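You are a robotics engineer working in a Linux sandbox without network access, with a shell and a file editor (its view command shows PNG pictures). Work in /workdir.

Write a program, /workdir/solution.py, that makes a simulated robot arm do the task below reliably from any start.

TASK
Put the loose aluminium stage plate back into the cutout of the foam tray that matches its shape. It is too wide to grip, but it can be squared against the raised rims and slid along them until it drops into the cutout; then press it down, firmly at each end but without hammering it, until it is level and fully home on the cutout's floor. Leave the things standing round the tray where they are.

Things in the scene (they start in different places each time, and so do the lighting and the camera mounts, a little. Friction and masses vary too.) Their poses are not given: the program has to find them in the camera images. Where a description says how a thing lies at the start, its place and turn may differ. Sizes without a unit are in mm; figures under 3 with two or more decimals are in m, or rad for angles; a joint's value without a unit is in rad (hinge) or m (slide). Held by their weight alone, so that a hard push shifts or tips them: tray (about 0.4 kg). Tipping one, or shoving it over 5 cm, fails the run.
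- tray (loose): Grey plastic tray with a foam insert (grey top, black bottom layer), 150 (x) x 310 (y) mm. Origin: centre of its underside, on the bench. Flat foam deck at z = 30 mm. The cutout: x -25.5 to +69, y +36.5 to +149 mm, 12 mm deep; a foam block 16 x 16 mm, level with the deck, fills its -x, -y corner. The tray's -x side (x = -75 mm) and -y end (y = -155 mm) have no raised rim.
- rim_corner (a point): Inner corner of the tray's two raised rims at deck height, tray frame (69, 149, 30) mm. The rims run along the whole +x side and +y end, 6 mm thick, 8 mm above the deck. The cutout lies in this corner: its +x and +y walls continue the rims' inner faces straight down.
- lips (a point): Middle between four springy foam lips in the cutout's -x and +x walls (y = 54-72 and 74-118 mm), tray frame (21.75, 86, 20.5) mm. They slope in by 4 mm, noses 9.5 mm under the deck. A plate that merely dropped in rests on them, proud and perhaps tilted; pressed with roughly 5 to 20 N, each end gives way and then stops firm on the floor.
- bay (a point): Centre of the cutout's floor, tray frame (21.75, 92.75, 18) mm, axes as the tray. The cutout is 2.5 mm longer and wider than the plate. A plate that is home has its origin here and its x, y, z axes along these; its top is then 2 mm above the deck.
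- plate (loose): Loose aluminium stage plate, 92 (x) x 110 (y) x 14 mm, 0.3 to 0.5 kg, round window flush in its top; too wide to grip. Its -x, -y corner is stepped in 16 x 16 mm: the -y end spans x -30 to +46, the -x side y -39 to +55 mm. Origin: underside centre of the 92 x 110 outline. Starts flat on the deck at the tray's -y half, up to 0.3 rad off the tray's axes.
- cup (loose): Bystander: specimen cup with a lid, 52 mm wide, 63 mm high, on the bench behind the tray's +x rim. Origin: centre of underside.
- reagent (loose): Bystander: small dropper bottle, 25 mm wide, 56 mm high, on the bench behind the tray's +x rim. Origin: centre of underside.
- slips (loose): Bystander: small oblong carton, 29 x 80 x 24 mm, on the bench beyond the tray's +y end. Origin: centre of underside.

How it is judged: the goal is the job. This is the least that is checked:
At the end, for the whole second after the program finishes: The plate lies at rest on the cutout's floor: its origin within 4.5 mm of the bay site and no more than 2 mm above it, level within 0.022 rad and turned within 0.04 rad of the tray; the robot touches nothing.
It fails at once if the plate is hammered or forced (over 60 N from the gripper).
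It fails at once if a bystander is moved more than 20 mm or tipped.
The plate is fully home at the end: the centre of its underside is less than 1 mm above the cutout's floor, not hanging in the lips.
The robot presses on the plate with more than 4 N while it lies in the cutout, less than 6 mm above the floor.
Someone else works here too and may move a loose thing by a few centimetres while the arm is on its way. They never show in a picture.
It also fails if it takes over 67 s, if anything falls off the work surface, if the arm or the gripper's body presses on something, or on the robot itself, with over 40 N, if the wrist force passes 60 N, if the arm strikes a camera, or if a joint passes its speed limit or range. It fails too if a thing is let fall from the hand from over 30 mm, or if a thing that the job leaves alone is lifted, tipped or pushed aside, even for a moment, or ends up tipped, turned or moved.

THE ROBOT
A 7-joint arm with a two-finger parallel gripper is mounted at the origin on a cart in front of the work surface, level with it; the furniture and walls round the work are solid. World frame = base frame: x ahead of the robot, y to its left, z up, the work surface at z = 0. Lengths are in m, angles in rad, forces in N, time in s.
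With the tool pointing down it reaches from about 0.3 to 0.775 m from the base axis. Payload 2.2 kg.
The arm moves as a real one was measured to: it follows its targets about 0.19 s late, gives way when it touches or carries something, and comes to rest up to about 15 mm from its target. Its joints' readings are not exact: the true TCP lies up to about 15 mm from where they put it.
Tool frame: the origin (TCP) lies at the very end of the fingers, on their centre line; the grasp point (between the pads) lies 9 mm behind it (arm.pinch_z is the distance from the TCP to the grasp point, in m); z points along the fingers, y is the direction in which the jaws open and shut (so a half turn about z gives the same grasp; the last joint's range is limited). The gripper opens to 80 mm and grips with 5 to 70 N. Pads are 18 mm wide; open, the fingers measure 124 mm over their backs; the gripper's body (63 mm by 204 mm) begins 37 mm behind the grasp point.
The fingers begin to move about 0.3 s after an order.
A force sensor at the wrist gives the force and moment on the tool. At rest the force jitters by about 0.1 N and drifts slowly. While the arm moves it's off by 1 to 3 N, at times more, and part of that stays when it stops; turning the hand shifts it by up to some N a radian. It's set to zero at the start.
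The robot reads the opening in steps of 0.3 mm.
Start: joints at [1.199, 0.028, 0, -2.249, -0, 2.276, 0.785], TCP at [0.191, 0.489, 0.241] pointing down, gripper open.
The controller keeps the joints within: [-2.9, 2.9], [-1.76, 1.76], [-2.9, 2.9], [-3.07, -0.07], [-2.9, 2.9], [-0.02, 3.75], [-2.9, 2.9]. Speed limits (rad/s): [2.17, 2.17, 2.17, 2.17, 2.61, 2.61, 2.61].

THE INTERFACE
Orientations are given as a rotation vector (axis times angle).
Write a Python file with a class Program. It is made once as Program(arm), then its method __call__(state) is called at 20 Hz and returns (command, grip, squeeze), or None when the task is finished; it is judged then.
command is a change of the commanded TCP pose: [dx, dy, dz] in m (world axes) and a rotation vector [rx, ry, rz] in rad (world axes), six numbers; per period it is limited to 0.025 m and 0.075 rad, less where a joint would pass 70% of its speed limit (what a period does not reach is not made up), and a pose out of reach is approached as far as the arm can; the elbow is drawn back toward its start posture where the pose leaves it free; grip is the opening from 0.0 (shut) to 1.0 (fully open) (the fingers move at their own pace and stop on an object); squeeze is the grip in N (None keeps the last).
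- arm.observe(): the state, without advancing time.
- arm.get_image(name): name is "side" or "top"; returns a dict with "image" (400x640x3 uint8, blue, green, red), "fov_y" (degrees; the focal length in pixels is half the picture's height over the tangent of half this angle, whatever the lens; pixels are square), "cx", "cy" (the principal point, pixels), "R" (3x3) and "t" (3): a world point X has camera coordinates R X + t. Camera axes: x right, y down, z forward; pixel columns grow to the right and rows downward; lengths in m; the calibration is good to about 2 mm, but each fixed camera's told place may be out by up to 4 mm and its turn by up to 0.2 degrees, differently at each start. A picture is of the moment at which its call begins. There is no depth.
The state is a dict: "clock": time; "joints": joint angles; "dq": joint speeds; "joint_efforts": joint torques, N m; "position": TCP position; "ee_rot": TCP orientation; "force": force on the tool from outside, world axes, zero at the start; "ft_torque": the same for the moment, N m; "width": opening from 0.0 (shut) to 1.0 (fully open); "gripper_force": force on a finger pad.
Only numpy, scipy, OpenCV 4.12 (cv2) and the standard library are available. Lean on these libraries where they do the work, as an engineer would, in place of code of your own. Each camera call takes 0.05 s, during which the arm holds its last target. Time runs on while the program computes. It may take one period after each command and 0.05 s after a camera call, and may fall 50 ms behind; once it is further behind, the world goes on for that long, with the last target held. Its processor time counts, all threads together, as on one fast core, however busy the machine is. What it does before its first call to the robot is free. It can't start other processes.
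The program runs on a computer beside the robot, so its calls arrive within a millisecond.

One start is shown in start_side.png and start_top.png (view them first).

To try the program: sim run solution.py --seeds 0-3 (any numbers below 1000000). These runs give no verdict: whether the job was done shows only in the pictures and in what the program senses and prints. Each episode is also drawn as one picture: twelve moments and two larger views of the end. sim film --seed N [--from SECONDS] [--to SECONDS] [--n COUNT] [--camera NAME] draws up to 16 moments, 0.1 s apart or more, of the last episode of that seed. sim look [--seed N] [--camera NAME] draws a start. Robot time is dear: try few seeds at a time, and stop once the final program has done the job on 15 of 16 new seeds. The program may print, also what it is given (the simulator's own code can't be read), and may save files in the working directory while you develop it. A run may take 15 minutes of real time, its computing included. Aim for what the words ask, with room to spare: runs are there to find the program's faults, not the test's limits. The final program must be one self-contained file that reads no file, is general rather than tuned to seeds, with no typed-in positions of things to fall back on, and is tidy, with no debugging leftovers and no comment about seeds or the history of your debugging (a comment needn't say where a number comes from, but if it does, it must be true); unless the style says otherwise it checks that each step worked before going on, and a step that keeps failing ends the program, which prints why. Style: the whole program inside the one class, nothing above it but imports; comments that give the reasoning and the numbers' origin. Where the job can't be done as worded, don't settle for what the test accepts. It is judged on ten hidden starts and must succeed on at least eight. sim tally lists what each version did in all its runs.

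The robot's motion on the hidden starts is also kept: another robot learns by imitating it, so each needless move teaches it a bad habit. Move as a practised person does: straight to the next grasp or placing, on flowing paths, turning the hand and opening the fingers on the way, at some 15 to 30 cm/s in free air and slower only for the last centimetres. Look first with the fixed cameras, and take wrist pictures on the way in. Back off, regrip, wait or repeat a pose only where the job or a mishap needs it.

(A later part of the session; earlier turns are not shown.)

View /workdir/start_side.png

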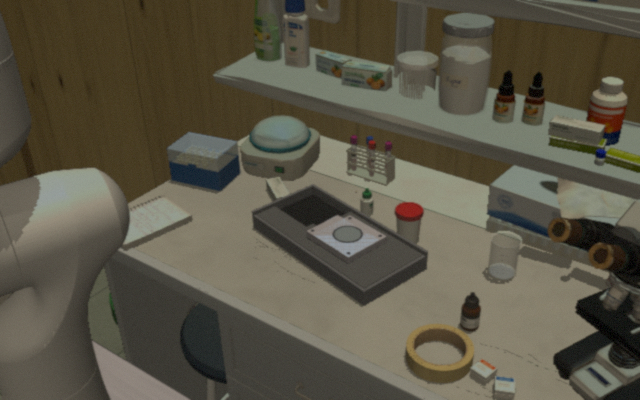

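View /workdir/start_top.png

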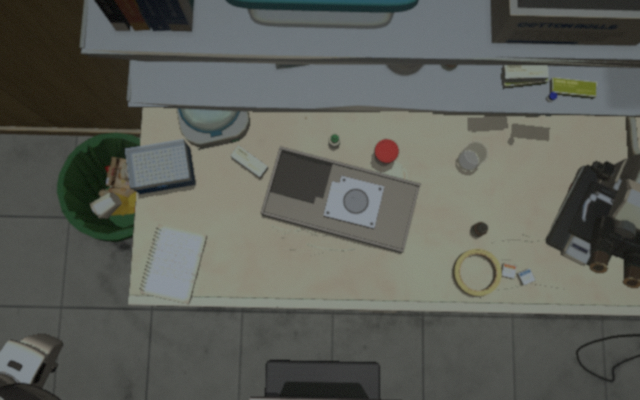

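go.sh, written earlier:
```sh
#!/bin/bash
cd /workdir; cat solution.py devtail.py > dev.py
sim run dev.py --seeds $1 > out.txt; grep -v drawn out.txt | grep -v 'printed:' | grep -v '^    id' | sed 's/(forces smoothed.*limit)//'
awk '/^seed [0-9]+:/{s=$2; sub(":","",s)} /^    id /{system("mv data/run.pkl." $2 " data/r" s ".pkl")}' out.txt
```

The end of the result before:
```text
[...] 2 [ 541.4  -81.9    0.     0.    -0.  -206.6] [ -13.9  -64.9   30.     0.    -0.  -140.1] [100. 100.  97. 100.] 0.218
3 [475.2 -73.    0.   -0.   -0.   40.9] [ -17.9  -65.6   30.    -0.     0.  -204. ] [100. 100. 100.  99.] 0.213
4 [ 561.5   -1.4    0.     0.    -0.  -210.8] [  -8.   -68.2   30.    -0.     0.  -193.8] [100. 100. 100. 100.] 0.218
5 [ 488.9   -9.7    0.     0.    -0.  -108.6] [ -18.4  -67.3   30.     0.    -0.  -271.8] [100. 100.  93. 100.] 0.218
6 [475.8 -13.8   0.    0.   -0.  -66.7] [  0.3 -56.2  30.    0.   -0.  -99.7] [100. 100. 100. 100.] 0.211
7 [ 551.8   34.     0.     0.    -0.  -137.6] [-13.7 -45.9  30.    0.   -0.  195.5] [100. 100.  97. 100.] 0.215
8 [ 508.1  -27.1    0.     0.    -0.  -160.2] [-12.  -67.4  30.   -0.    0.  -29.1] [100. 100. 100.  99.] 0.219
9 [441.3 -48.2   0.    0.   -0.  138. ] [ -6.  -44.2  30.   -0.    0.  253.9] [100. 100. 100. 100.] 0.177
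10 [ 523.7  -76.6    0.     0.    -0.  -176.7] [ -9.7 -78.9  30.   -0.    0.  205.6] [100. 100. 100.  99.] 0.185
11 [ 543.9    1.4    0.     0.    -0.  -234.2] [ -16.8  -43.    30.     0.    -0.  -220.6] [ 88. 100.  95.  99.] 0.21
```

```bash
cd /workdir; ./go.sh 7; python3 show.py 7 2 0 30
```

View /workdir/z.png

```text
seed 7: ran (17.65 s, 0.05 s of it while the program computed)
  peaks : {'wrist_N': 30.58, 'joint_speed': 0.42}
1 run
0.15 land tcp [-419.3  401.5  242. ] 1198 e [-0. -0. -0.] F [-0.1 -0.  -0.2] pl [-13.7 -45.9  30.    0.   -0.  195.5] tr [0. 0. 0.] 0.00
0.25 land tcp [-419.2  401.4  242. ] 1197 e [-3.2  4.   0.6] F [-0.4  0.1 -0. ] pl [-13.7 -45.9  30.    0.   -0.  195.5] tr [0. 0. 0.] 0.00
0.35 land tcp [-415.8  399.6  241.1] 1187 e [-7.6 11.4  1.6] F [-0.5  1.   0. ] pl [-13.7 -45.9  30.    0.   -0.  195.5] tr [0. 0. 0.] 0.00
0.45 land tcp [-404.1  389.8  236.9] 1145 e [-8.  16.   1.1] F [-0.4  0.2  0.1] pl [-13.7 -45.9  30.    0.   -0.  195.5] tr [0. 0. 0.] 0.00
0.55 land tcp [-383.9  370.9  230.2] 1082 e [-4.  16.5  1.1] F [ 0.1 -0.2 -0.2] pl [-13.7 -45.9  30.    0.   -0.  195.5] tr [0. 0. 0.] 0.00
0.65 land tcp [-359.3  345.4  221.6] 1017 e [ 2.  13.2  2.1] F [ 0.5 -0.6 -0.6] pl [-13.7 -45.9  30.    0.   -0.  195.5] tr [0. 0. 0.] 0.00
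0.75 land tcp [-336.3  316.7  210.4] 952 e [ 6.3  6.7 -0.1] F [ 1.  -1.1  0.1] pl [-13.7 -45.9  30.    0.   -0.  195.5] tr [0. 0. 0.] 0.00
0.85 land tcp [-319.6  290.3  199.2] 898 e [ 4.4  2.4 -3.2] F [ 0.3 -0.5 -0. ] pl [-13.7 -45.9  30.    0.   -0.  195.5] tr [0. 0. 0.] 0.00
0.95 land tcp [-306.5  269.   191.2] 853 e [-1.2  3.4 -3.5] F [-0.5  0.1  0.4] pl [-13.7 -45.9  30.    0.   -0.  195.5] tr [0. 0. 0.] 0.00
1.05 land tcp [-291.1  250.3  186.4] 806 e [-4.3  6.9 -1.2] F [0.1 0.2 0.2] pl [-13.7 -45.9  30.    0.   -0.  195.5] tr [0. 0. 0.] 0.00
1.15 land tcp [-270.9  229.6  181.9] 763 e [-2.8  8.5  1.2] F [ 0.5  0.9 -0.2] pl [-13.7 -45.9  30.    0.   -0.  195.5] tr [0. 0. 0.] 0.00
1.25 land tcp [-249.1  205.2  176.2] 731 e [0.4 6.2 2.2] F [ 0.2 -0.1 -0.1] pl [-13.7 -45.9  30.    0.   -0.  195.5] tr [0. 0. 0.] 0.00
1.35 land tcp [-229.9  179.3  170.1] 708 e [0.9 2.6 2.7] F [-0.3 -0.7  0.1] pl [-13.7 -45.9  30.    0.   -0.  195.5] tr [0. 0. 0.] 0.00
1.45 land tcp [-213.9  155.7  164.3] 691 e [-1.7  1.2  3.4] F [ 0.7 -0.1  0.3] pl [-13.7 -45.9  30.    0.   -0.  195.5] tr [0. 0. 0.] 0.00
1.55 land tcp [-198.2  134.8  158.8] 681 e [-4.6  2.5  4.4] F [-0.1 -0.4  0.6] pl [-13.7 -45.9  30.    0.   -0.  195.5] tr [0. 0. 0.] 0.00
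1.65 land tcp [-181.7  113.5  152.5] 677 e [-6.8  3.4  4.6] F [-1.2  0.6  0. ] pl [-13.7 -45.9  30.    0.   -0.  195.5] tr [0. 0. 0.] 0.00
1.75 land tcp [-164.3   90.6  145.8] 671 e [-8.   2.7  4.3] F [ 0.4 -0.3  0.5] pl [-13.7 -45.9  30.    0.   -0.  195.5] tr [0. 0. 0.] 0.00
1.90 land tcp [-136.1   56.2  137. ] 661 e [-7.8  1.7  5.2] F [ 1.   0.1 -0.8] pl [-13.8 -45.8  30.   -0.    0.  195.2] tr [ 0.1 -0.1 -0.6] 0.00
2.05 land tcp [-110.5   27.4  129.4] 654 e [-10.1   6.2   7.2] F [-0.2  0.8  0.4] pl [-13.7 -45.7  30.   -0.    0.  193.8] tr [ 0.1 -0.1 -0.4] 0.00
2.15 land tcp [-92.4   6.3 123.4] 651 e [-10.7   7.3   7.9] F [-0.   0.2 -0.8] pl [-13.7 -45.7  30.   -0.    0.  193.8] tr [ 0.1 -0.1 -0.4] 0.00
2.30 land tcp [-63.9 -29.  113.9] 647 e [-10.2   5.4   8.9] F [ 0.4 -0.3  0.2] pl [-13.8 -45.7  30.   -0.    0.  194.4] tr [ 0.  -0.1  0.1] 0.00
2.45 land tcp [-36.3 -64.4 102.7] 643 e [-5.4 -2.7 11.3] F [ 1.  -0.3  1.1] pl [-13.9 -45.7  30.   -0.    0.  196. ] tr [ 0.3 -0.2 -0.3] 0.00
2.55 land tcp [-22.3 -81.8  92.2] 641 e [-3.5 -5.7 11.3] F [-0.3 -0.6  0.4] pl [-13.9 -45.7  30.   -0.    0.  196. ] tr [ 0.3 -0.2 -0.3] 0.00
2.70 land tcp [ -9.4 -94.6  72.2] 643 e [-1.5 -5.6  8.7] F [0.6 0.2 0.3] pl [-13.7 -45.5  30.   -0.    0.  195.9] tr [ 0.2 -0.3  0.4] 0.00
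2.85 land tcp [ -5.6 -96.2  50.7] 645 e [ 0.2 -4.9  0.4] F [ 0.2  0.4 -1. ] pl [-14.  -45.6  30.   -0.    0.  190.4] tr [ 0.3 -0.5  0.2] 0.00
3.00 slide tcp [ -3.8 -92.2  48.4] 650 e [ 2.6 -1.6  0.2] F [-0.4 -1.1  1.6] pl [-13.  -45.1  30.   -0.    0.  191.9] tr [ 0.1 -0.4  0. ] 0.59
3.15 slide tcp [ -4.6 -87.   48.6] 642 e [-0.1  2.   0.4] F [-0.5  1.1 -0.4] pl [-13.9 -41.   30.   -0.    0.  188.1] tr [ 0.1 -0.4  0. ] 0.97
3.30 slide tcp [ -4.6 -87.4  48.6] 585 e [-0.1  1.6  0.3] F [-0.5  0.7  0.1] pl [-12.9 -41.4  30.   -0.    0.  202.9] tr [ 0.2 -0.4  0.4] 0.61
3.45 slide tcp [ -4.5 -90.3  48.6] 522 e [ 0.  -1.4  0.3] F [-0.6  0.5  0.4] pl [-12.7 -42.9  30.   -0.    0.  212. ] tr [ 0.2 -0.4  0.4] 0.97
3.60 slide tcp [ -4.5 -91.6  48.4] 467 e [-0.  -2.7  0.2] F [-0.7  0.5  0.8] pl [-13.2 -43.2  30.   -0.    0.  200.1] tr [ 0.2 -0.3  0.6] 0.65
3.75 slide tcp [ -4.5 -90.8  48.3] 421 e [-1.  -2.7  0.1] F [-0.8 -0.9  3.1] pl [-13.3 -42.3  30.   -0.    0.  203.4] tr [ 0.2 -0.3  0.6] 0.96
3.90 slide tcp [ -4.  -88.8  48.4] 376 e [-3.4 -3.2  0.2] F [-1.5 -1.1  1.7] pl [-13.2 -40.9  30.   -0.    0.  206.2] tr [ 0.2 -0.3  0.5] 0.67
4.05 slide tcp [ -0.6 -83.8  48.5] 332 e [-2.6 -0.6  0.2] F [-1.4 -0.2  2. ] pl [-12.5 -37.   30.   -0.    0.  215.3] tr [ 0.2 -0.3  0.5] 0.96
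4.20 slide tcp [  5.4 -79.8  48.4] 288 e [0.1 0.6 0.2] F [-2.1 -0.8  4.4] pl [ -8.4 -32.7  30.   -0.    0.  220.7] tr [ 0.4 -0.3 -0.4] 0.31
4.35 slide tcp [ 10.2 -77.8  48.5] 242 e [ 0.  -1.4  0.2] F [-2.1 -1.   4.4] pl [ -3.2 -30.6  30.   -0.    0.  220.7] tr [ 0.4 -0.3 -0.4] 0.00
4.50 slide tcp [ 14.8 -73.8  48.6] 195 e [ 0.3 -1.8  0.3] F [-1.7 -1.1  3.4] pl [ -0.2 -27.8  30.   -0.   -0.  229.2] tr [ 0.4 -0.3 -0.6] 0.15
4.65 slide tcp [ 20.1 -66.9  48.6] 150 e [2.3 0.3 0.4] F [-1.3 -1.1  4.7] pl [  5.  -21.6  30.   -0.   -0.  229.2] tr [ 0.4 -0.3 -0.6] 0.00
4.80 slide tcp [ 23.4 -60.5  48.6] 107 e [3.6 1.4 0.4] F [-1.1 -1.4  6.1] pl [  8.7 -14.2  30.   -0.   -0.  224.4] tr [ 0.3 -0.3 -0.4] 0.14
4.95 slide tcp [ 23.6 -55.8  48.6] 64 e [2.6 0.9 0.4] F [-0.3 -1.5  5.8] pl [  9.9  -9.1  30.   -0.   -0.  224.4] tr [ 0.3 -0.3 -0.4] 0.00
5.10 slide tcp [ 23.1 -51.8  48.6] 20 e [0.9 0.  0.4] F [-0.6 -1.   5.2] pl [  9.3  -6.2  30.   -0.   -0.  229.2] tr [ 0.2 -0.3 -0.7] 0.09
5.25 slide tcp [ 22.4 -47.   48.6] -25 e [-1.   0.4  0.4] F [-0.4 -1.6  4.6] pl [  8.4  -1.6  30.   -0.   -0.  229.2] tr [ 0.2 -0.3 -0.7] 0.00
5.40 slide tcp [ 23.4 -42.6  48.6] -70 e [-1.2  0.8  0.4] F [-0.9 -1.3  4.5] pl [ 11.3   3.2  30.   -0.   -0.  232.8] tr [ 0.3 -0.2 -0.8] 0.13
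5.55 slide tcp [ 25.4 -39.8  48.6] -116 e [ 0.7 -0.8  0.4] F [-1.2 -1.3  5.2] pl [ 13.2   6.5  30.   -0.   -0.  232.8] tr [ 0.3 -0.2 -0.8] 0.00
5.70 slide tcp [ 25.9 -36.5  48.6] -161 e [ 1.8 -1.6  0.4] F [ 0.2 -1.9  4.4] pl [ 14.5   9.3  30.   -0.    0.  237.6] tr [ 0.4 -0.3 -1.8] 0.19
5.85 slide tcp [ 25.2 -31.1  48.6] -205 e [2.  0.  0.4] F [-0.8 -1.6  5.4] pl [ 14.   14.1  30.   -0.    0.  237.6] tr [ 0.4 -0.3 -1.8] 0.00
6.00 slide tcp [ 24.5 -26.   48.6] -249 e [1.9 2.1 0.4] F [-0.3 -1.2  4.7] pl [ 12.7  19.6  30.   -0.    0.  248. ] tr [ 0.2 -0.2 -0.9] 0.16
6.15 slide tcp [ 24.2 -24.3  48.6] -294 e [2.  1.5 0.4] F [ 0.4 -0.4  4.7] pl [ 12.2  22.6  30.   -0.    0.  248. ] tr [ 0.2 -0.2 -0.9] 0.00
6.30 slide tcp [ 24.1 -24.1  48.5] -339 e [ 2.2 -0.5  0.3] F [-0.3 -1.3  6.3] pl [ 11.5  21.6  30.   -0.    0.  250. ] tr [ 0.2 -0.1 -0.6] 0.24
6.45 slide tcp [ 24.  -23.3  48.5] -386 e [ 2.2 -2.   0.3] F [ 0.  -1.8  7.1] pl [ 11.4  22.1  30.   -0.    0.  250. ] tr [ 0.2 -0.1 -0.6] 0.00
6.60 slide tcp [ 23.5 -20.4  48.5] -431 e [ 1.7 -1.3  0.3] F [-0.1 -2.4  7.6] pl [ 10.8  23.9  30.   -0.    0.  251. ] tr [ 0.1 -0.2 -0.2] 0.19
6.75 slide tcp [ 22.9 -16.2  48.5] -476 e [0.8 1.  0.3] F [-0.7 -2.1  6.7] pl [ 10.2  27.9  30.   -0.    0.  250.4] tr [ 0.1 -0.2 -0.2] 0.04
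6.90 slide tcp [ 22.5 -14.   48.5] -520 e [-0.1  1.7  0.3] F [-0.2 -1.2  6.2] pl [  8.8  30.8  30.   -0.    0.  248.7] tr [ 0.1 -0.3  0.4] 0.22
7.05 slide tcp [ 22.5 -13.9  48.5] -564 e [-1.   0.3  0.3] F [-0.2 -0.7  5.8] pl [  8.8  31.2  30.   -0.    0.  248.3] tr [ 0.1 -0.3  0.4] 0.00
7.20 slide tcp [ 22.4 -13.7  48.5] -610 e [-2.  -1.   0.3] F [-0.2 -1.3  5.9] pl [  8.3  31.2  30.   -0.    0.  246.4] tr [ 0.  -0.2  0.4] 0.21
7.35 slide tcp [ 22.4 -12.7  48.6] -656 e [-3.1 -1.5  0.4] F [-0.1 -1.   3.5] pl [  8.2  31.9  30.   -0.    0.  246.4] tr [ 0.  -0.2  0.4] 0.04
7.50 slide tcp [ 22.4 -10.   48.7] -701 e [-3.8 -0.   0.4] F [-1.  -1.1  2. ] pl [  7.7  33.7  30.    0.   -0.  238.6] tr [ 0.1 -0.2  0.4] 0.16
7.65 slide tcp [22.8 -7.4 48.6] -746 e [-3.9  1.8  0.4] F [-1.3 -0.6  3.1] pl [  7.8  36.8  30.    0.   -0.  238.5] tr [ 0.1 -0.2  0.4] 0.00
7.80 slide tcp [24.  -7.  48.7] -790 e [-3.1  1.1  0.4] F [-2.3 -0.3  4.4] pl [  8.4  37.3  30.    0.   -0.  230.1] tr [ 0.  -0.2  0.7] 0.18
7.95 slide tcp [25.9 -6.6 48.7] -835 e [-1.8  0.4  0.4] F [-2.9 -0.2  4.3] pl [ 10.1  37.7  30.    0.   -0.  229.2] tr [ 0.  -0.2  0.7] 0.04
8.10 slide tcp [27.9 -5.8 48.7] -881 e [-0.1 -0.2  0.4] F [-2.4 -0.6  4.3] pl [ 11.4  38.1  30.   -0.   -0.  220.9] tr [ 0.1 -0.2  0.4] 0.18
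8.25 slide tcp [29.1 -5.1 48.6] -926 e [ 0.8 -0.8  0.4] F [-1.7 -1.8  4.2] pl [ 12.9  38.9  30.   -0.   -0.  220.5] tr [ 0.1 -0.2  0.4] 0.08
8.40 slide tcp [29.8 -4.1 48.6] -970 e [ 1.6 -1.1  0.4] F [-1.1 -1.6  4.5] pl [ 13.1  39.4  30.   -0.   -0.  217.2] tr [ 0.  -0.2  0.9] 0.18
8.55 slide tcp [29.8 -2.3 48.6] -1015 e [ 1.6 -1.8  0.4] F [-0.4 -1.6  4.8] pl [ 13.4  40.9  30.    0.    0.  217.2] tr [ 0.  -0.2  0.9] 0.00
8.70 slide tcp [28.9  2.5 48.6] -1060 e [ 0.8 -5.1  0.4] F [-0.4 -2.5  3.9] pl [ 11.8  44.2  29.5   3.4  -6.  209.7] tr [-0.1 -0.2  1.1] 0.15
8.85 slide tcp [27.7 15.5 48.6] -1105 e [-1.1  0.1  0.4] F [-0.8 -1.3  4.2] pl [ 10.5  54.5  29.5   3.4  -6.  209.7] tr [-0.1 -0.2  1.1] 0.00
9.00 slide tcp [28.3 28.7 48.6] -1147 e [-1.6  5.3  0.4] F [-1.5 -0.3  4.8] pl [ 11.1  68.4  29.1  -5.1 -19.3 208.7] tr [-0.2 -0.2  2. ] 0.21
9.15 slide tcp [30.  33.4 48.6] -1160 e [-0.4  1.6  0.4] F [-1.9 -1.4  5. ] pl [ 12.7  75.8  29.1  -5.1 -19.3 208.7] tr [-0.2 -0.2  2. ] 0.00
9.30 slide tcp [31.2 36.5 48.6] -1147 e [ 0.7 -2.   0.4] F [-1.4 -2.2  4.8] pl [ 14.   78.1  28.5 -16.7 -39.2 206.3] tr [-0.2 -0.3  2.2] 0.22
9.45 slide tcp [31.2 43.7 48.6] -1139 e [1.  0.3 0.3] F [-1.4 -1.8  5. ] pl [ 14.4  83.7  28.6 -16.8 -40.2 203.4] tr [-0.2 -0.3  2.2] 0.16
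9.60 slide tcp [30.2 50.7 48.4] -1136 e [0.1 3.2 0.2] F [-1.  -0.5  5.2] pl [ 13.7  91.2  28.  -33.3 -64.2 202.2] tr [-0.2 -0.3  2.8] 0.25
9.70 press tcp [29.8 52.4 48.4] -1137 e [-0.3  5.   0.1] F [-0.7 -1.2  5.4] pl [ 13.1  94.3  28.  -33.3 -64.2 202.2] tr [-0.2 -0.3  2.8] 0.25
9.80 press tcp [29.9 52.4 48.2] -1139 e [-0.2  5.   0. ] F [-1.2 -0.   6. ] pl [ 13.1  94.3  28.  -33.3 -64.2 202.2] tr [-0.2 -0.3  2.8] 0.25
9.90 press tcp [30.  52.4 48.1] -1140 e [-0.1  5.  -0.2] F [-1.2  0.2  7. ] pl [ 13.1  94.3  28.  -33.3 -64.2 202.2] tr [-0.2 -0.3  2.8] 0.25
10.00 press tcp [30.2 52.5 47.9] -1141 e [ 0.   5.1 -0.3] F [-1.4  0.3  7.8] pl [ 13.1  94.3  28.  -33.3 -64.2 202.2] tr [-0.2 -0.3  2.8] 0.25
10.10 press tcp [30.3 52.5 47.7] -1141 e [ 0.1  5.1 -0.5] F [-1.2  0.2  8.7] pl [ 13.1  94.3  28.  -33.3 -64.2 202.2] tr [-0.2 -0.3  2.8] 0.25
10.20 press tcp [30.4 52.5 47.6] -1141 e [ 0.2  5.1 -0.6] F [-1.  -0.   9.3] pl [ 13.1  94.3  28.  -33.3 -64.2 202.2] tr [-0.2 -0.3  2.8] 0.25
10.30 press tcp [30.4 52.5 47.5] -1141 e [ 0.3  5.1 -0.8] F [-0.4  0.1 10.2] pl [ 13.1  94.3  28.  -33.3 -64.2 202.2] tr [-0.2 -0.3  2.8] 0.25
10.40 press tcp [30.5 52.6 47.3] -1141 e [ 0.3  5.2 -0.9] F [-0.2 -0.2 10.9] pl [ 13.1  94.3  28.  -33.3 -64.2 202.2] tr [-0.2 -0.3  2.8] 0.25
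10.50 press tcp [30.6 52.6 47.1] -1141 e [ 0.5  5.2 -1.1] F [ 0.1  0.2 11.8] pl [ 13.1  94.3  28.  -33.3 -64.2 202.2] tr [-0.2 -0.3  2.8] 0.25
10.60 press tcp [31.1 52.8 46.7] -1141 e [ 1.   5.4 -1.6] F [ 0.4  0.4 12.9] pl [ 13.1  94.3  28.  -33.3 -64.2 202.2] tr [-0.2 -0.3  2.8] 0.25
10.70 press tcp [32.3 53.3 45.8] -1141 e [ 2.1  5.9 -2.4] F [ 0.7  0.9 14.1] pl [ 13.1  94.3  28.  -33.3 -64.2 202.2] tr [-0.2 -0.3  2.8] 0.25
10.80 press tcp [32.7 54.1 45.4] -1141 e [ 2.5  6.6 -2.8] F [-1.5  0.1 17.9] pl [ 13.1  94.3  28.  -33.3 -64.2 202.2] tr [-0.2 -0.3  2.8] 0.25
10.90 press tcp [32.8 54.7 45.2] -1141 e [ 2.6  7.3 -3.1] F [-1.4  0.4 20.1] pl [ 13.1  94.3  28.  -33.3 -64.2 202.2] tr [-0.2 -0.3  2.8] 0.25
11.00 press tcp [32.9 55.1 45. ] -1141 e [ 2.8  7.7 -3.2] F [-1.5  0.6 21. ] pl [ 13.1  94.3  28.  -33.3 -64.2 202.2] tr [-0.2 -0.3  2.8] 0.25
11.10 press tcp [33.  55.3 44.9] -1141 e [ 2.8  7.9 -3.3] F [-2.   0.2 22.6] pl [ 13.1  94.3  28.  -33.3 -64.2 202.2] tr [-0.2 -0.3  2.8] 0.25
11.20 press tcp [33.  55.4 44.8] -1141 e [ 2.9  8.  -3.4] F [-2.4 -0.2 24.2] pl [ 13.1  94.3  28.  -33.3 -64.2 202.2] tr [-0.2 -0.3  2.8] 0.25
11.30 press tcp [33.  55.4 44.7] -1141 e [ 2.8  8.  -3.5] F [-2.8 -0.3 25.6] pl [ 13.1  94.3  28.  -33.3 -64.2 202.2] tr [-0.2 -0.3  2.8] 0.25
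11.40 relea tcp [33.  55.4 44.6] -1141 e [ 0.   0.  -3.2] F [-2.9 -0.3 27. ] pl [ 13.1  94.3  28.  -33.3 -64.2 202.2] tr [-0.2 -0.3  2.8] 0.25
11.50 relea tcp [33.1 55.5 44.7] -1141 e [ 0.1  0.1 -2.2] F [-3.1 -0.9 25.1] pl [ 13.1  94.3  28.  -33.3 -64.2 202.2] tr [-0.2 -0.3  2.8] 0.25
11.60 relea tcp [33.6 56.3 45.1] -1140 e [ 0.6  0.9 -1.1] F [-1.6 -2.3 16.7] pl [ 13.1  94.3  28.  -33.3 -64.2 202.2] tr [-0.2 -0.3  2.8] 0.25
11.70 relea tcp [33.8 56.3 45.2] -1138 e [ 0.8  0.9 -0.3] F [-3.1 -1.3 14.5] pl [ 13.1  94.3  28.  -33.3 -64.2 202.2] tr [-0.2 -0.3  2.8] 0.25
11.80 glide tcp [34.  56.3 45.7] -1138 e [1.  0.9 0.2] F [-1.8 -0.3  7.8] pl [21.7 92.7 18.   0.   0.   0. ] tr [-0.2 -0.3  2.8] 0.25
11.90 glide tcp [34.4 56.2 46.4] -1139 e [ 1.4  0.8 -4.3] F [-2.5  1.   3. ] pl [21.7 92.7 18.   0.   0.   0. ] tr [-0.2 -0.3  2.8] 0.25
12.00 glide tcp [35.5 56.  49.5] -1137 e [ 2.5  0.7 -9.4] F [-1.4  0.4 -1.2] pl [21.7 92.7 18.   0.   0.   0. ] tr [-0.2 -0.3  2.8] 0.25
12.10 glide tcp [36.6 55.6 57.6] -1134 e [ 3.6  0.2 -5.5] F [-1.3  0.2 -0.8] pl [21.7 92.7 18.   0.   0.   0. ] tr [-0.2 -0.3  2.8] 0.25
12.20 land tcp [37.9 55.7 66.9] -1134 e [ 5.  -1.3  1.2] F [-0.6  0.2  0.4] pl [21.7 92.7 18.   0.   0.   0. ] tr [-0.2 -0.3  2.8] 0.25
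12.30 land tcp [37.7 57.2 71.4] -1135 e [ 5.3 -8.2  1.3] F [-0.4 -0.6  0. ] pl [21.7 92.7 18.   0.   0.   0. ] tr [-0.2 -0.3  2.8] 0.25
12.40 land tcp [34.9 65.6 71.9] -1137 e [  3.3 -15.1  -3. ] F [-0.5 -0.6 -0.5] pl [21.7 92.7 18.   0.   0.   0. ] tr [-0.2 -0.3  2.8] 0.25
12.50 land tcp [30.  85.2 73.6] -1137 e [ -0.4 -15.5  -1.7] F [-0.9 -0.3 -0.6] pl [21.7 92.7 18.   0.   0.   0. ] tr [-0.2 -0.3  2.8] 0.25
12.60 land tcp [ 25.5 114.9  78.9] -1135 e [-3.9 -3.9  9.5] F [ 0.5  0.9 -0.1] pl [21.7 92.7 18.   0.   0.   0. ] tr [-0.2 -0.3  2.8] 0.25
12.70 land tcp [ 22.3 142.5  78.8] -1132 e [-6.4 11.2 19.4] F [-0.4  1.7  1.6] pl [21.7 92.7 18.   0.   0.   0. ] tr [-0.2 -0.3  2.8] 0.25
12.80 land tcp [ 18.8 153.2  65.5] -1129 e [-9.5 16.2 16.8] F [-0.2  0.8  0.1] pl [21.7 92.7 18.   0.   0.   0. ] tr [-0.2 -0.3  2.8] 0.25
12.90 land tcp [ 19.3 146.8  43.9] -1137 e [-9.   9.   1.3] F [-0.6 -0.2 -1.4] pl [21.7 92.7 18.   0.   0.   0. ] tr [-0.2 -0.3  2.8] 0.25
13.00 press tcp [ 26.5 141.2  42.5] -1147 e [-1.8  3.4  0.1] F [0.7 0.8 1.9] pl [21.7 92.7 18.   0.   0.   0. ] tr [-0.2 -0.3  2.8] 0.25
13.10 press tcp [ 30.1 134.5  42.7] -1154 e [ 1.7 -3.3  0.3] F [ 0.4 -2.2 -0.1] pl [21.7 92.7 18.   0.   0.   0. ] tr [-0.2 -0.3  2.8] 0.25
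13.20 press tcp [ 30.4 133.6  42.6] -1151 e [ 2.1 -4.2  0.2] F [ 0.9 -2.1  1.1] pl [21.7 92.7 18.   0.   0.   0. ] tr [-0.2 -0.3  2.8] 0.25
13.30 press tcp [ 30.4 133.5  42.5] -1146 e [ 2.  -4.3  0.2] F [ 1.2 -1.7  2.3] pl [21.7 92.7 18.   0.   0.   0. ] tr [-0.2 -0.3  2.8] 0.25
13.40 press tcp [ 30.4 133.5  42.5] -1144 e [ 2.  -4.3  0.1] F [ 1.  -1.7  3.7] pl [21.7 92.7 18.   0.   0.   0. ] tr [-0.2 -0.3  2.8] 0.25
13.50 press tcp [ 30.3 133.5  42.4] -1143 e [ 2.  -4.3  0. ] F [ 0.7 -1.5  5.7] pl [21.7 92.7 18.   0.   0.   0. ] tr [-0.2 -0.3  2.8] 0.25
13.60 press tcp [ 30.4 133.4  42.4] -1142 e [ 2.  -4.3 -0. ] F [-0.3 -2.1  7.7] pl [21.7 92.7 18.   0.   0.   0. ] tr [-0.2 -0.3  2.8] 0.25
13.70 press tcp [ 30.4 133.4  42.3] -1142 e [ 2.  -4.3 -0.1] F [-1.3 -2.2  9.6] pl [21.7 92.7 18.   0.   0.   0. ] tr [-0.2 -0.3  2.8] 0.25
13.80 press tcp [ 30.3 133.5  42.2] -1142 e [ 2.  -4.3 -0.2] F [-2.3 -2.7 11.7] pl [21.7 92.7 18.   0.   0.   0. ] tr [-0.2 -0.3  2.8] 0.25
13.90 press tcp [ 30.3 133.4  42.2] -1141 e [ 2.  -4.4 -0.2] F [-3.3 -3.1 13.5] pl [21.7 92.7 18.   0.   0.   0. ] tr [-0.2 -0.3  2.8] 0.25
14.00 press tcp [ 30.3 133.4  42. ] -1140 e [ 2.  -4.4 -0.4] F [-5.  -3.5 18.2] pl [21.7 92.7 18.   0.   0.   0. ] tr [-0.2 -0.3  2.8] 0.25
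14.10 press tcp [ 30.3 133.4  41.9] -1140 e [ 2.  -4.4 -0.5] F [-5.7 -3.6 20.9] pl [21.7 92.7 18.   0.   0.   0. ] tr [-0.2 -0.3  2.8] 0.25
14.20 press tcp [ 30.2 133.4  41.8] -1140 e [ 1.9 -4.4 -0.6] F [-5.3 -3.3 21.7] pl [21.7 92.7 18.   0.   0.   0. ] tr [-0.2 -0.3  2.8] 0.25
14.30 press tcp [ 30.2 133.4  41.7] -1140 e [ 1.8 -4.4 -0.6] F [-4.7 -2.9 22.5] pl [21.7 92.7 18.   0.   0.   0. ] tr [-0.2 -0.3  2.8] 0.25
14.40 press tcp [ 30.1 133.4  41.7] -1140 e [ 1.8 -4.4 -0.7] F [-3.8 -2.5 23.2] pl [21.7 92.7 18.   0.   0.   0. ] tr [-0.2 -0.3  2.8] 0.25
14.50 press tcp [ 30.1 133.4  41.6] -1140 e [ 1.7 -4.4 -0.8] F [-3.6 -2.3 23.4] pl [21.7 92.7 18.   0.   0.   0. ] tr [-0.2 -0.3  2.8] 0.25
14.60 press tcp [ 30.  133.4  41.6] -1140 e [ 1.7 -4.4 -0.8] F [-3.3 -2.  23.8] pl [21.7 92.7 18.   0.   0.   0. ] tr [-0.2 -0.3  2.8] 0.25
14.70 press tcp [ 30.  133.3  41.6] -1140 e [ 1.7 -4.4 -0.8] F [-2.7 -1.7 23.8] pl [21.7 92.7 18.   0.   0.   0. ] tr [-0.2 -0.3  2.8] 0.25
14.80 press tcp [ 30.  133.3  41.6] -1139 e [ 1.7 -4.4 -0.8] F [-2.2 -1.5 24.2] pl [21.7 92.7 18.   0.   0.   0. ] tr [-0.2 -0.3  2.8] 0.25
14.90 press tcp [ 30.  133.3  41.5] -1139 e [ 1.6 -4.5 -0.8] F [-1.9 -1.1 24.2] pl [21.7 92.7 18.   0.   0.   0. ] tr [-0.2 -0.3  2.8] 0.25
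15.00 relea tcp [ 30.  133.3  41.5] -1138 e [-0.  -0.  -0.6] F [-1.7 -1.1 24.3] pl [21.7 92.7 18.   0.   0.   0. ] tr [-0.2 -0.3  2.8] 0.25
15.10 relea tcp [ 30.  133.3  41.7] -1139 e [ 0.1 -0.1 -0.3] F [-1.2  0.4 20.4] pl [21.7 92.7 18.   0.   0.   0. ] tr [-0.2 -0.3  2.8] 0.25
15.20 relea tcp [ 30.2 133.4  41.9] -1139 e [ 0.2  0.1 -0. ] F [-0.7 -0.1 14.7] pl [21.7 92.7 18.   0.   0.   0. ] tr [-0.2 -0.3  2.8] 0.25
15.30 relea tcp [ 30.3 133.5  42.1] -1139 e [0.3 0.1 0. ] F [-1.  -1.2  9.3] pl [21.7 92.7 18.   0.   0.   0. ] tr [-0.2 -0.3  2.8] 0.25
15.40 glide tcp [ 30.5 133.6  42.4] -1139 e [ 1.6  0.4 -1.1] F [-1.2 -1.8  3.5] pl [21.7 92.7 18.   0.   0.   0. ] tr [-0.2 -0.3  2.8] 0.25
15.50 glide tcp [ 30.4 133.6  42.7] -1139 e [ 6.9  1.2 -7.6] F [ 0.6 -1.9 -1.7] pl [21.7 92.7 18.   0.   0.   0. ] tr [-0.2 -0.3  2.8] 0.25
15.60 glide tcp [ 28.  133.4  45.5] -1138 e [ 14.3   2.4 -17.1] F [ 0.9 -1.8 -2.9] pl [21.7 92.7 18.   0.   0.   0. ] tr [-0.2 -0.3  2.8] 0.25
15.70 glide tcp [ 19.9 133.1  56.8] -1136 e [ 18.5   3.7 -21.5] F [ 2.1 -1.8 -3.7] pl [21.7 92.7 18.   0.   0.   0. ] tr [-0.2 -0.3  2.8] 0.25
15.80 glide tcp [  6.1 132.3  78.8] -1135 e [ 17.2   4.7 -15. ] F [ 1.4 -2.  -2.6] pl [21.7 92.7 18.   0.   0.   0. ] tr [-0.2 -0.3  2.8] 0.25
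15.90 glide tcp [ -9.9 131.2 105.3] -1135 e [13.5  5.3 -4.2] F [ 0.3 -1.1 -0.5] pl [21.7 92.7 18.   0.   0.   0. ] tr [-0.2 -0.3  2.8] 0.25
16.00 glide tcp [-25.7 128.9 126.8] -1134 e [9.6 4.6 2.4] F [-1.1 -0.7  0.6] pl [21.7 92.7 18.   0.   0.   0. ] tr [-0.2 -0.3  2.8] 0.25
16.10 glide tcp [-39.7 125.4 139.6] -1134 e [4.3 2.3 4.1] F [-0.9 -1.7 -0. ] pl [21.7 92.7 18.   0.   0.   0. ] tr [-0.2 -0.3  2.8] 0.25
16.20 glide tcp [-49.3 122.2 145.2] -1135 e [-0.9 -0.3  4.2] F [-0.4 -2.1 -1.1] pl [21.7 92.7 18.   0.   0.   0. ] tr [-0.2 -0.3  2.8] 0.25
```

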